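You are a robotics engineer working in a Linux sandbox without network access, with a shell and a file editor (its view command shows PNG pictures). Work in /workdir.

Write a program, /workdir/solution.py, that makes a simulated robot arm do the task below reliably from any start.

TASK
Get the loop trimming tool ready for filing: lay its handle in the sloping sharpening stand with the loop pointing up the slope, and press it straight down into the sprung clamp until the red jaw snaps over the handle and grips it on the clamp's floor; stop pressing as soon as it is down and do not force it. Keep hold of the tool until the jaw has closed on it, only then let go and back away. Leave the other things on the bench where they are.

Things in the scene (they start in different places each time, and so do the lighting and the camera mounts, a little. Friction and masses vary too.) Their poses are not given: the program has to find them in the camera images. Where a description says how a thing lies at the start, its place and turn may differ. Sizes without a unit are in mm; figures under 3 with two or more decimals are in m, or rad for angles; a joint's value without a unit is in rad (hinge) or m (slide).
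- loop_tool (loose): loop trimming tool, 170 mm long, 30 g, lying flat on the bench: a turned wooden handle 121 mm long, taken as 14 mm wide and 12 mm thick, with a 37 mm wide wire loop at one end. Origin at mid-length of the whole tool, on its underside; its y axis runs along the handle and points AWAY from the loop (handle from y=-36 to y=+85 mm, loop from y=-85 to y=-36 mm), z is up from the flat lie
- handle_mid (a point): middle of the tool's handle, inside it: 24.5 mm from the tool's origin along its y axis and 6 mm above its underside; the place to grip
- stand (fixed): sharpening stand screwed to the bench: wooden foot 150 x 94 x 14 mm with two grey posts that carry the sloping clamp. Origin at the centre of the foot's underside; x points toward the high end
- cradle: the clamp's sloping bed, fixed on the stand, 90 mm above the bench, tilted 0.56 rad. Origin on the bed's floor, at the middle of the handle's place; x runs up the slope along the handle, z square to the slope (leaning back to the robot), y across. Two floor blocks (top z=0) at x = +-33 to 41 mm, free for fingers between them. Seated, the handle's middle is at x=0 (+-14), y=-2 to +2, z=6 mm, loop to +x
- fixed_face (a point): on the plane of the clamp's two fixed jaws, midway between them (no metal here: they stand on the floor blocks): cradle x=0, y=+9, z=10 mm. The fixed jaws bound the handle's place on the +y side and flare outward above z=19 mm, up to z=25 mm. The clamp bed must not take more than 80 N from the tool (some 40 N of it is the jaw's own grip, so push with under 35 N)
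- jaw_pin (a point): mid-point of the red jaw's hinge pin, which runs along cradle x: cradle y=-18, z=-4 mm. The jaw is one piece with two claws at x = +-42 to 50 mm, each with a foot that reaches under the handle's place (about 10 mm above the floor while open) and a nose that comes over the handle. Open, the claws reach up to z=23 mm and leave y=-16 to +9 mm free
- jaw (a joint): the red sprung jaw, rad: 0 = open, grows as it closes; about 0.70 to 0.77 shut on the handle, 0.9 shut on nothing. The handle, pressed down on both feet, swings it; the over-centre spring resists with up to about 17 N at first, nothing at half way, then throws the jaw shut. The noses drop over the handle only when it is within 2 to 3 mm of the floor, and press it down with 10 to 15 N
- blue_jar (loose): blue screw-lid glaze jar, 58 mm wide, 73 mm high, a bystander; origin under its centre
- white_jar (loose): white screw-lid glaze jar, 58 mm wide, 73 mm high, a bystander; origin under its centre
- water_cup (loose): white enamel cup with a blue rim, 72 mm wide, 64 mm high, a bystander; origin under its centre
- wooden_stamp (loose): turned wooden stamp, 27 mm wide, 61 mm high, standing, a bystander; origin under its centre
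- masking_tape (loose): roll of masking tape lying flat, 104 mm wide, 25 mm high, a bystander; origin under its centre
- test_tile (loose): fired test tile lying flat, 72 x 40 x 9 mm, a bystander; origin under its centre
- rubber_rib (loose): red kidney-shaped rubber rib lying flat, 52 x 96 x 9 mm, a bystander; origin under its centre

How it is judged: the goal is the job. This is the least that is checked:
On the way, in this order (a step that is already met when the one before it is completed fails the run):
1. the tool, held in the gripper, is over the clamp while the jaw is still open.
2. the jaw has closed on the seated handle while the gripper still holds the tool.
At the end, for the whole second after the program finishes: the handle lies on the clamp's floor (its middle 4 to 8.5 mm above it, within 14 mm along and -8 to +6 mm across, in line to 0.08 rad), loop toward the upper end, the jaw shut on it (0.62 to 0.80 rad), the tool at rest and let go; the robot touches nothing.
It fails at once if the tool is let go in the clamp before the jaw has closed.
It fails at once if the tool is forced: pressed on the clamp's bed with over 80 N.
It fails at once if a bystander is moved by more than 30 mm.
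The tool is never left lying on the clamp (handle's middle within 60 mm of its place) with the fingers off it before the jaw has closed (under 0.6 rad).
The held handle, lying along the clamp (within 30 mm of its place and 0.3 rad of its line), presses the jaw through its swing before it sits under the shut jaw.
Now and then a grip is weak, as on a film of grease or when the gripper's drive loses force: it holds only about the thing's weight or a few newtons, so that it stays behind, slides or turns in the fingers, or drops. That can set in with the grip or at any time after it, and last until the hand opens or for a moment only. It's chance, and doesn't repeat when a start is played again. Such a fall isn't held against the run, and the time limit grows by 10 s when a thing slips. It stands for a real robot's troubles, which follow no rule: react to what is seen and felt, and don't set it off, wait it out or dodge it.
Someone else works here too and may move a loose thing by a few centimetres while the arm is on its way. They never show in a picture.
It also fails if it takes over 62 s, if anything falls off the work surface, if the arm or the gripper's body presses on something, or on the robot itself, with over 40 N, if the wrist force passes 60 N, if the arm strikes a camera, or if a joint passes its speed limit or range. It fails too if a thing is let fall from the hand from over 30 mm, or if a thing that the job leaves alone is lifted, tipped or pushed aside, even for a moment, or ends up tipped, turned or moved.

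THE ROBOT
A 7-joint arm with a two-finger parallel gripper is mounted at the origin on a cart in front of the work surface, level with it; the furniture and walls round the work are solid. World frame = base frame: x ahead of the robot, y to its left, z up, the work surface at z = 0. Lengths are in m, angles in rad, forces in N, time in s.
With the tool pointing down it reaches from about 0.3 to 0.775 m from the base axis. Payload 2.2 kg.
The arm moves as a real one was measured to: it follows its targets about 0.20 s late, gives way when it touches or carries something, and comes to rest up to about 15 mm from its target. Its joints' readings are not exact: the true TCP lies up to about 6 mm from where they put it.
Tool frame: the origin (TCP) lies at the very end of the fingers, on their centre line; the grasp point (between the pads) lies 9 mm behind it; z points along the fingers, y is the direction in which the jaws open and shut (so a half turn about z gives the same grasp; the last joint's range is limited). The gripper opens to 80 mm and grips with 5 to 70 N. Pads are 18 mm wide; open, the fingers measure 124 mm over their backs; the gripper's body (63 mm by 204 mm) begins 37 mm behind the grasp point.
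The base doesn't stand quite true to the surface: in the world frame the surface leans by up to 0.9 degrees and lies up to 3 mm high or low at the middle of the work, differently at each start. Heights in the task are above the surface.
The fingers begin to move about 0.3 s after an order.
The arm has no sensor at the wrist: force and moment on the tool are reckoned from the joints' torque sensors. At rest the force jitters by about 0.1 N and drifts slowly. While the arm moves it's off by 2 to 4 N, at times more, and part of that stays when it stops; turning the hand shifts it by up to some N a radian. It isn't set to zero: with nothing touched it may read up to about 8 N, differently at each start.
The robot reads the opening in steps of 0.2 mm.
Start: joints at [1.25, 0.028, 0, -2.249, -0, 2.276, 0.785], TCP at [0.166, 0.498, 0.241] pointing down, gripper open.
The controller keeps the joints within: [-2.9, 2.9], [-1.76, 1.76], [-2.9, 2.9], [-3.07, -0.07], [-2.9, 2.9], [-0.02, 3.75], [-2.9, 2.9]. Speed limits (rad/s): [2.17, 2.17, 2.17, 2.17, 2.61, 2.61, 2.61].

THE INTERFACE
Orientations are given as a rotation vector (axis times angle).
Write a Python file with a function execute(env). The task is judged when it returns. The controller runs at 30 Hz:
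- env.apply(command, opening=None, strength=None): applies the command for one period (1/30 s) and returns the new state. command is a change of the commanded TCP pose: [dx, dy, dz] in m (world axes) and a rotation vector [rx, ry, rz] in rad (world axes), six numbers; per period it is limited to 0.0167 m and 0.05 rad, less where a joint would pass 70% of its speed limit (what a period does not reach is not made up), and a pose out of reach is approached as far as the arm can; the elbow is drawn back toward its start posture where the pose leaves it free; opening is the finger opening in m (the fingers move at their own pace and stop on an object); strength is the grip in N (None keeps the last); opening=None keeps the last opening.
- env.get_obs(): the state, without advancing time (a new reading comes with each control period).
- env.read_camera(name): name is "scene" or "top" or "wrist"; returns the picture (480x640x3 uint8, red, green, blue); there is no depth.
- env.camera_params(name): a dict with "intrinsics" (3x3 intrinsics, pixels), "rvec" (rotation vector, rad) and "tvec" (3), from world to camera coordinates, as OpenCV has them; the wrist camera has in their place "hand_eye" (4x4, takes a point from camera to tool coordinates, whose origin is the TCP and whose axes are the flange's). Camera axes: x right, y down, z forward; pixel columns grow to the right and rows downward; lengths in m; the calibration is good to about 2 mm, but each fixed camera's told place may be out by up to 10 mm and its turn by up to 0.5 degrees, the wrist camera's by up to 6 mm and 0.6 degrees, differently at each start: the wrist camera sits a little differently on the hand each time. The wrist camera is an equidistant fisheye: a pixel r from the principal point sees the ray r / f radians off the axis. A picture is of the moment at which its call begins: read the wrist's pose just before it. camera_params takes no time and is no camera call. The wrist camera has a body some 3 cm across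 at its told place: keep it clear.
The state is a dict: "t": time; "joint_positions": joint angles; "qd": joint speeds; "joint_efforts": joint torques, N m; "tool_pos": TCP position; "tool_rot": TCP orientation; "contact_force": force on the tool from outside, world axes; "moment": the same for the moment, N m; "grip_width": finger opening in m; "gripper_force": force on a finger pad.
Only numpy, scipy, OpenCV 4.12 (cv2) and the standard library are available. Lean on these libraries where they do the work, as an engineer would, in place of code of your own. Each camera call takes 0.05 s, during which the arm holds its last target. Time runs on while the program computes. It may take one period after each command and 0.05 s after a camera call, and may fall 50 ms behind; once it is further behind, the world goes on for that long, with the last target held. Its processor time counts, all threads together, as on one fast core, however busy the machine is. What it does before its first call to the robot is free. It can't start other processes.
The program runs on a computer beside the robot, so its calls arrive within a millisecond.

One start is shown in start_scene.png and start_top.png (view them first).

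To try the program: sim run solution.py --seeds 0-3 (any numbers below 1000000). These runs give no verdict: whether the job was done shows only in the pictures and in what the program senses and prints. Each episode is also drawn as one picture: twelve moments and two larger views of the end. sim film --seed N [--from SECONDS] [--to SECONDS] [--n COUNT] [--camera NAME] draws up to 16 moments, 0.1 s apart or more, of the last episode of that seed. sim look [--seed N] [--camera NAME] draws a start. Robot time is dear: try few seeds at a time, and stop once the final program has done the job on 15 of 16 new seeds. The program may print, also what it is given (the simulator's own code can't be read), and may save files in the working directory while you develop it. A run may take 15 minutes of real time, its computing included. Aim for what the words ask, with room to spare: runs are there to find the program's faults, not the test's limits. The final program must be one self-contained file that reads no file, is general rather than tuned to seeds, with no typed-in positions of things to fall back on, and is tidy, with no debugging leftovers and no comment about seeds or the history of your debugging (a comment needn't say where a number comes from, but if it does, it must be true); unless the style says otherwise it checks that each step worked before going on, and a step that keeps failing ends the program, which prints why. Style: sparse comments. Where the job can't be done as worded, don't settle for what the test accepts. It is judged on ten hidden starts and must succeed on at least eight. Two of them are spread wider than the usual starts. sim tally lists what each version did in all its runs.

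View /workdir/start_scene.png

View /workdir/start_top.png

```bash
cd /workdir; ls -la; sim --help; sim run --help; sim look --help; sim film --help; nproc; python3 -V
```

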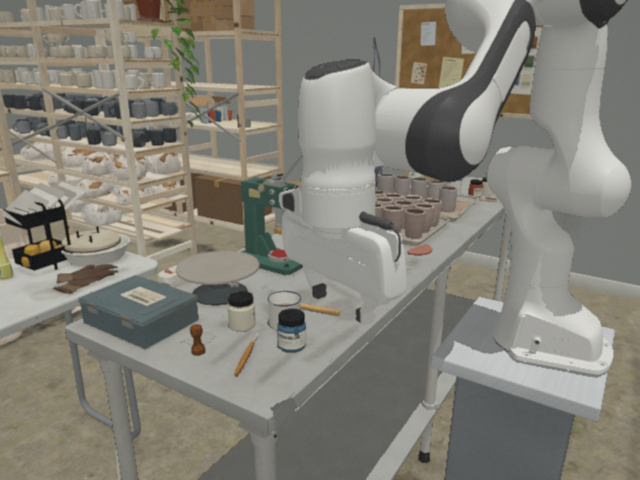

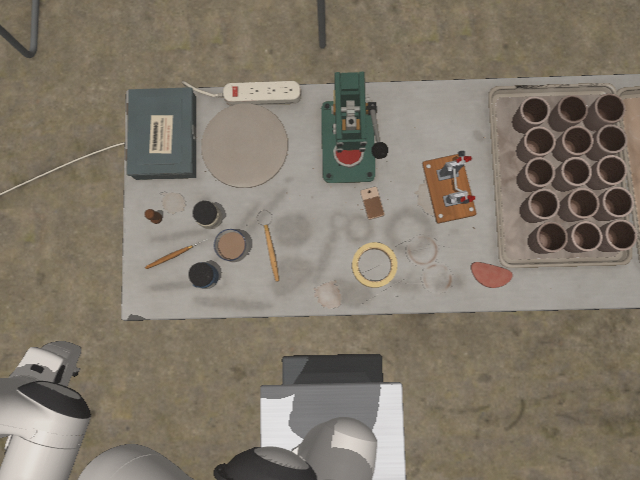

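```text
total 836
drwxr-xr-x  3 agent agent   4096 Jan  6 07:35 .
drwxr-xr-x 23 root  root    4096 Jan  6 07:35 ..
drwxr-xr-x  2 agent agent   4096 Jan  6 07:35 pics
-rw-r--r--  1 agent agent 421566 Jan  1  1970 start_scene.png
-rw-r--r--  1 agent agent 419384 Jan  1  1970 start_top.png
usage: sim [-h] {run,look,film,tally} ...

positional arguments:
  {run,look,film,tally}

options:
  -h, --help            show this help message and exit
usage: sim run [-h] [--seeds SEEDS] [--film] program

positional arguments:
  program

options:
  -h, --help     show this help message and exit
  --seeds SEEDS
  --film
usage: sim look [-h] [--seed SEED] [--camera CAMERA]

options:
  -h, --help       show this help message and exit
  --seed SEED
  --camera CAMERA
usage: sim film [-h] [--seed SEED] [--from START] [--to STOP] [--n N]
                [--camera CAMERA]

options:
  -h, --help       show this help message and exit
  --seed SEED
  --from START
  --to STOP
  --n N
  --camera CAMERA
4
Python 3.13.15
```

```bash
cd /workdir; for s in 0 1 2 3 4 5 6 7; do sim look --seed $s --camera top; done; sim look --seed 0 --camera wrist; sim look --seed 0; ls pics; python3 -c "import cv2,scipy,numpy;print(cv2.__version__,scipy.__version__)"; pip list 2>/dev/null
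```

```text
picture: /workdir/pics/look_1.png
picture: /workdir/pics/look_2.png
picture: /workdir/pics/look_3.png
picture: /workdir/pics/look_4.png
picture: /workdir/pics/look_5.png
picture: /workdir/pics/look_6.png
picture: /workdir/pics/look_7.png
picture: /workdir/pics/look_8.png
picture: /workdir/pics/look_9.png
picture: /workdir/pics/look_10.png
look_1.png
look_10.png
look_2.png
look_3.png
look_4.png
look_5.png
look_6.png
look_7.png
look_8.png
look_9.png
4.12.0 1.16.1
```

```bash
cd /workdir; python3 -c "
import cv2,numpy as np
I=[cv2.imread(f'pics/look_{i}.png') for i in range(1,11)]
print([i.shape for i in I])
cv2.imwrite('m.png',np.vstack([np.hstack([i[40:350] for i in I[k:k+2]]) for k in (0,2,4,6)]))"
```

View /workdir/m.png

View /workdir/pics/look_9.png

```text
[(480, 640, 3), (480, 640, 3), (480, 640, 3), (480, 640, 3), (480, 640, 3), (480, 640, 3), (480, 640, 3), (480, 640, 3), (480, 640, 3), (480, 640, 3)]
```

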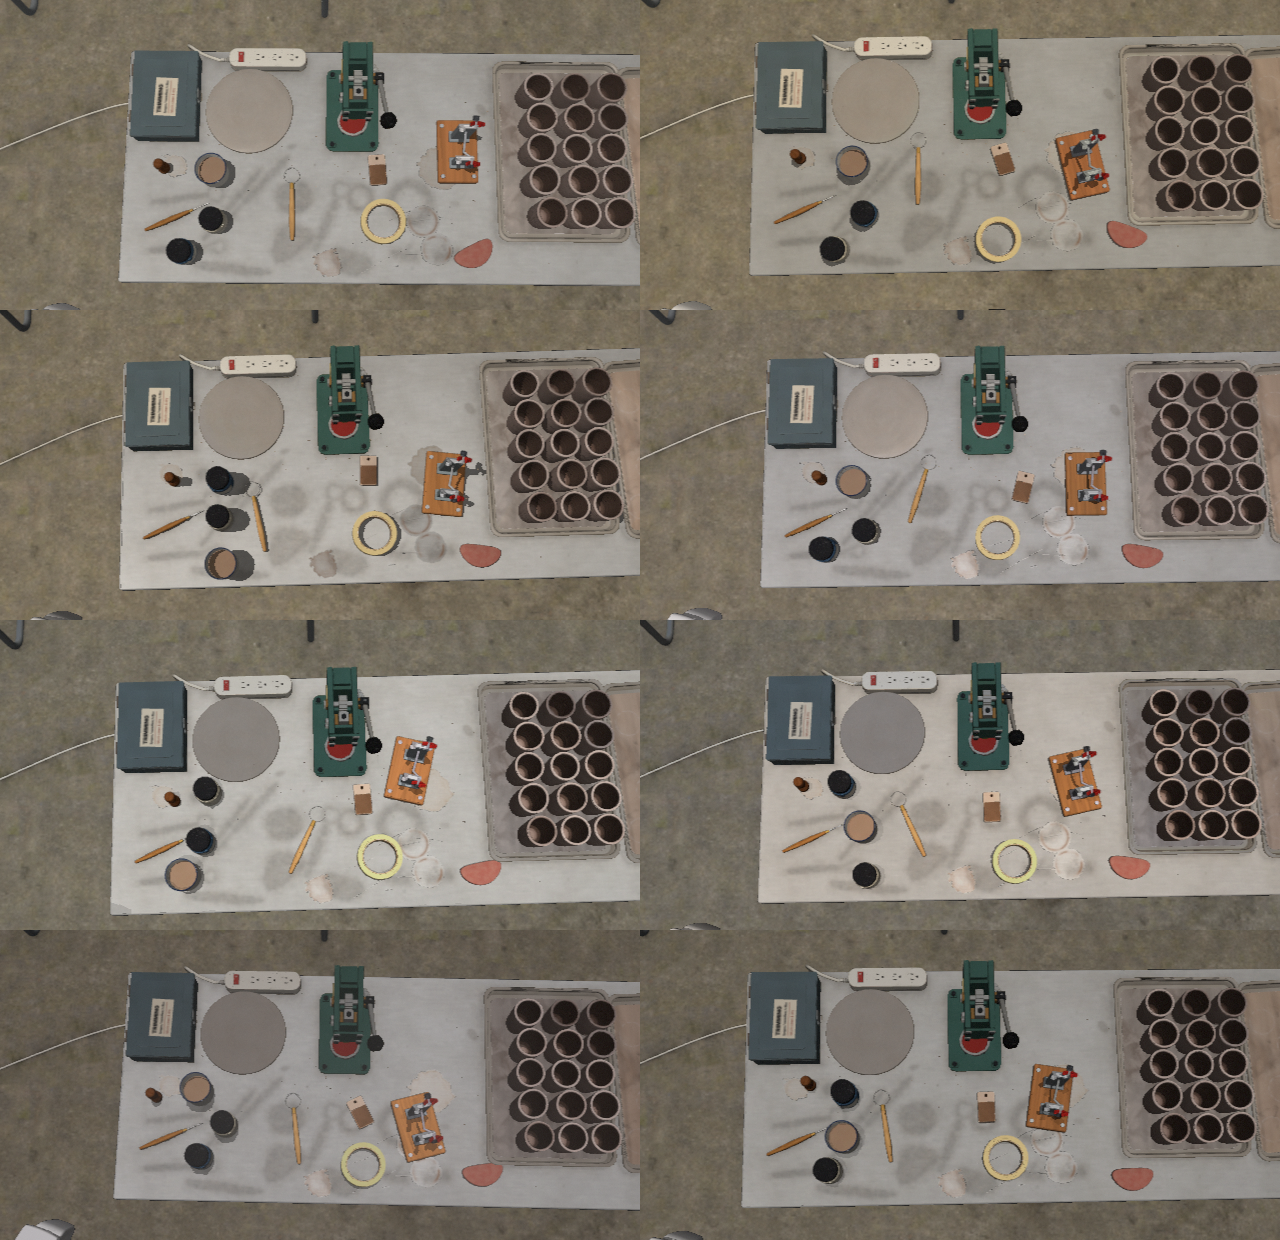

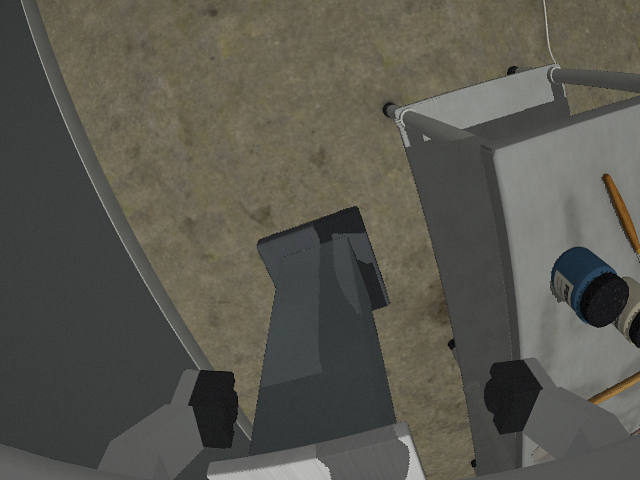

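```bash
cd /workdir; mkdir -p dev d; cat > dev/p0.py <<'E'
import numpy as np, cv2, pickle
def execute(env):
    np.set_printoptions(precision=4,suppress=True)
    for n in ('scene','top','wrist'): print(n,env.camera_params(n))
    print(env.get_obs())
    pickle.dump(dict(p={n:env.camera_params(n) for n in ('scene','top','wrist')},top=env.read_camera('top')),open('/workdir/d/p0.pkl','wb'))
E
sim run dev/p0.py --seeds 0; ls d pics
```

```text
seed 0: ran (1.35 s)
  peaks (forces smoothed over 0.04 s; joint_speed as a share of its limit): {'wrist_N': 0.02, 'joint_speed': 0.0}
  printed:
    scene {'intrinsics': array([[506.8107,   0.    , 328.5605],
           [  0.    , 506.8107, 246.5537],
           [  0.    ,   0.    ,   1.    ]]), 'rvec': array([ 0.5689, -2.3169,  1.5461]), 'tvec': array([0.3945, 0.1526, 1.0589])}
    top {'intrinsics': array([[600.9578,   0.    , 319.9237],
           [  0.    , 600.9578, 237.5363],
           [  0.    ,   0.    ,   1.    ]]), 'rvec': array([ 2.1399, -2.1415,  0.1534]), 'tvec': array([0.0186, 0.5017, 1.3298])}
    wrist {'intrinsics': array([[397.6338,   0.    , 312.9359],
           [  0.    , 397.6338, 240.1287],
           [  0.    ,   0.    ,   1.    ]]), 'hand_eye': array([[ 0.0009, -0.9294, -0.3691,  0.0815],
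           [ 1.    ,  0.0007,  0.0005, -0.0141],
           [-0.0002, -0.3691,  0.9294, -0.0921],
           [ 0.    ,  0.    ,  0.    ,  1.    ]])}
    {'t': 0.0, 'joint_positions': array([ 1.2499,  0.03  ,  0.0002, -2.2484, -0.    ,  2.2763,  0.7855]), 'qd': array([-0.0006, -0.0003, -0.0004,  0.0006,  0.0004,  0.0009,  0.0002]), 'joint_efforts': array([  0.9469, -31.5154,   0.9933,  21.3905,   0.7677,   1.7829,
            -0.1273]), 'tool_pos': array([0.1655, 0.4981, 0.24  ]), 'tool_rot': array([ 2.5467,  1.8373, -0.0028]), 'contact_force': array([ 2.6358,  2.7978, -4.5416]), 'moment': array([ 0.3549, -0.6427, -0.191 ]), 'gripper_force': 0.0, 'grip_width': 0.0806}
1 run
d:
p0.pkl

pics:
look_1.png
look_10.png
look_2.png
look_3.png
look_4.png
look_5.png
look_6.png
look_7.png
look_8.png
look_9.png
```

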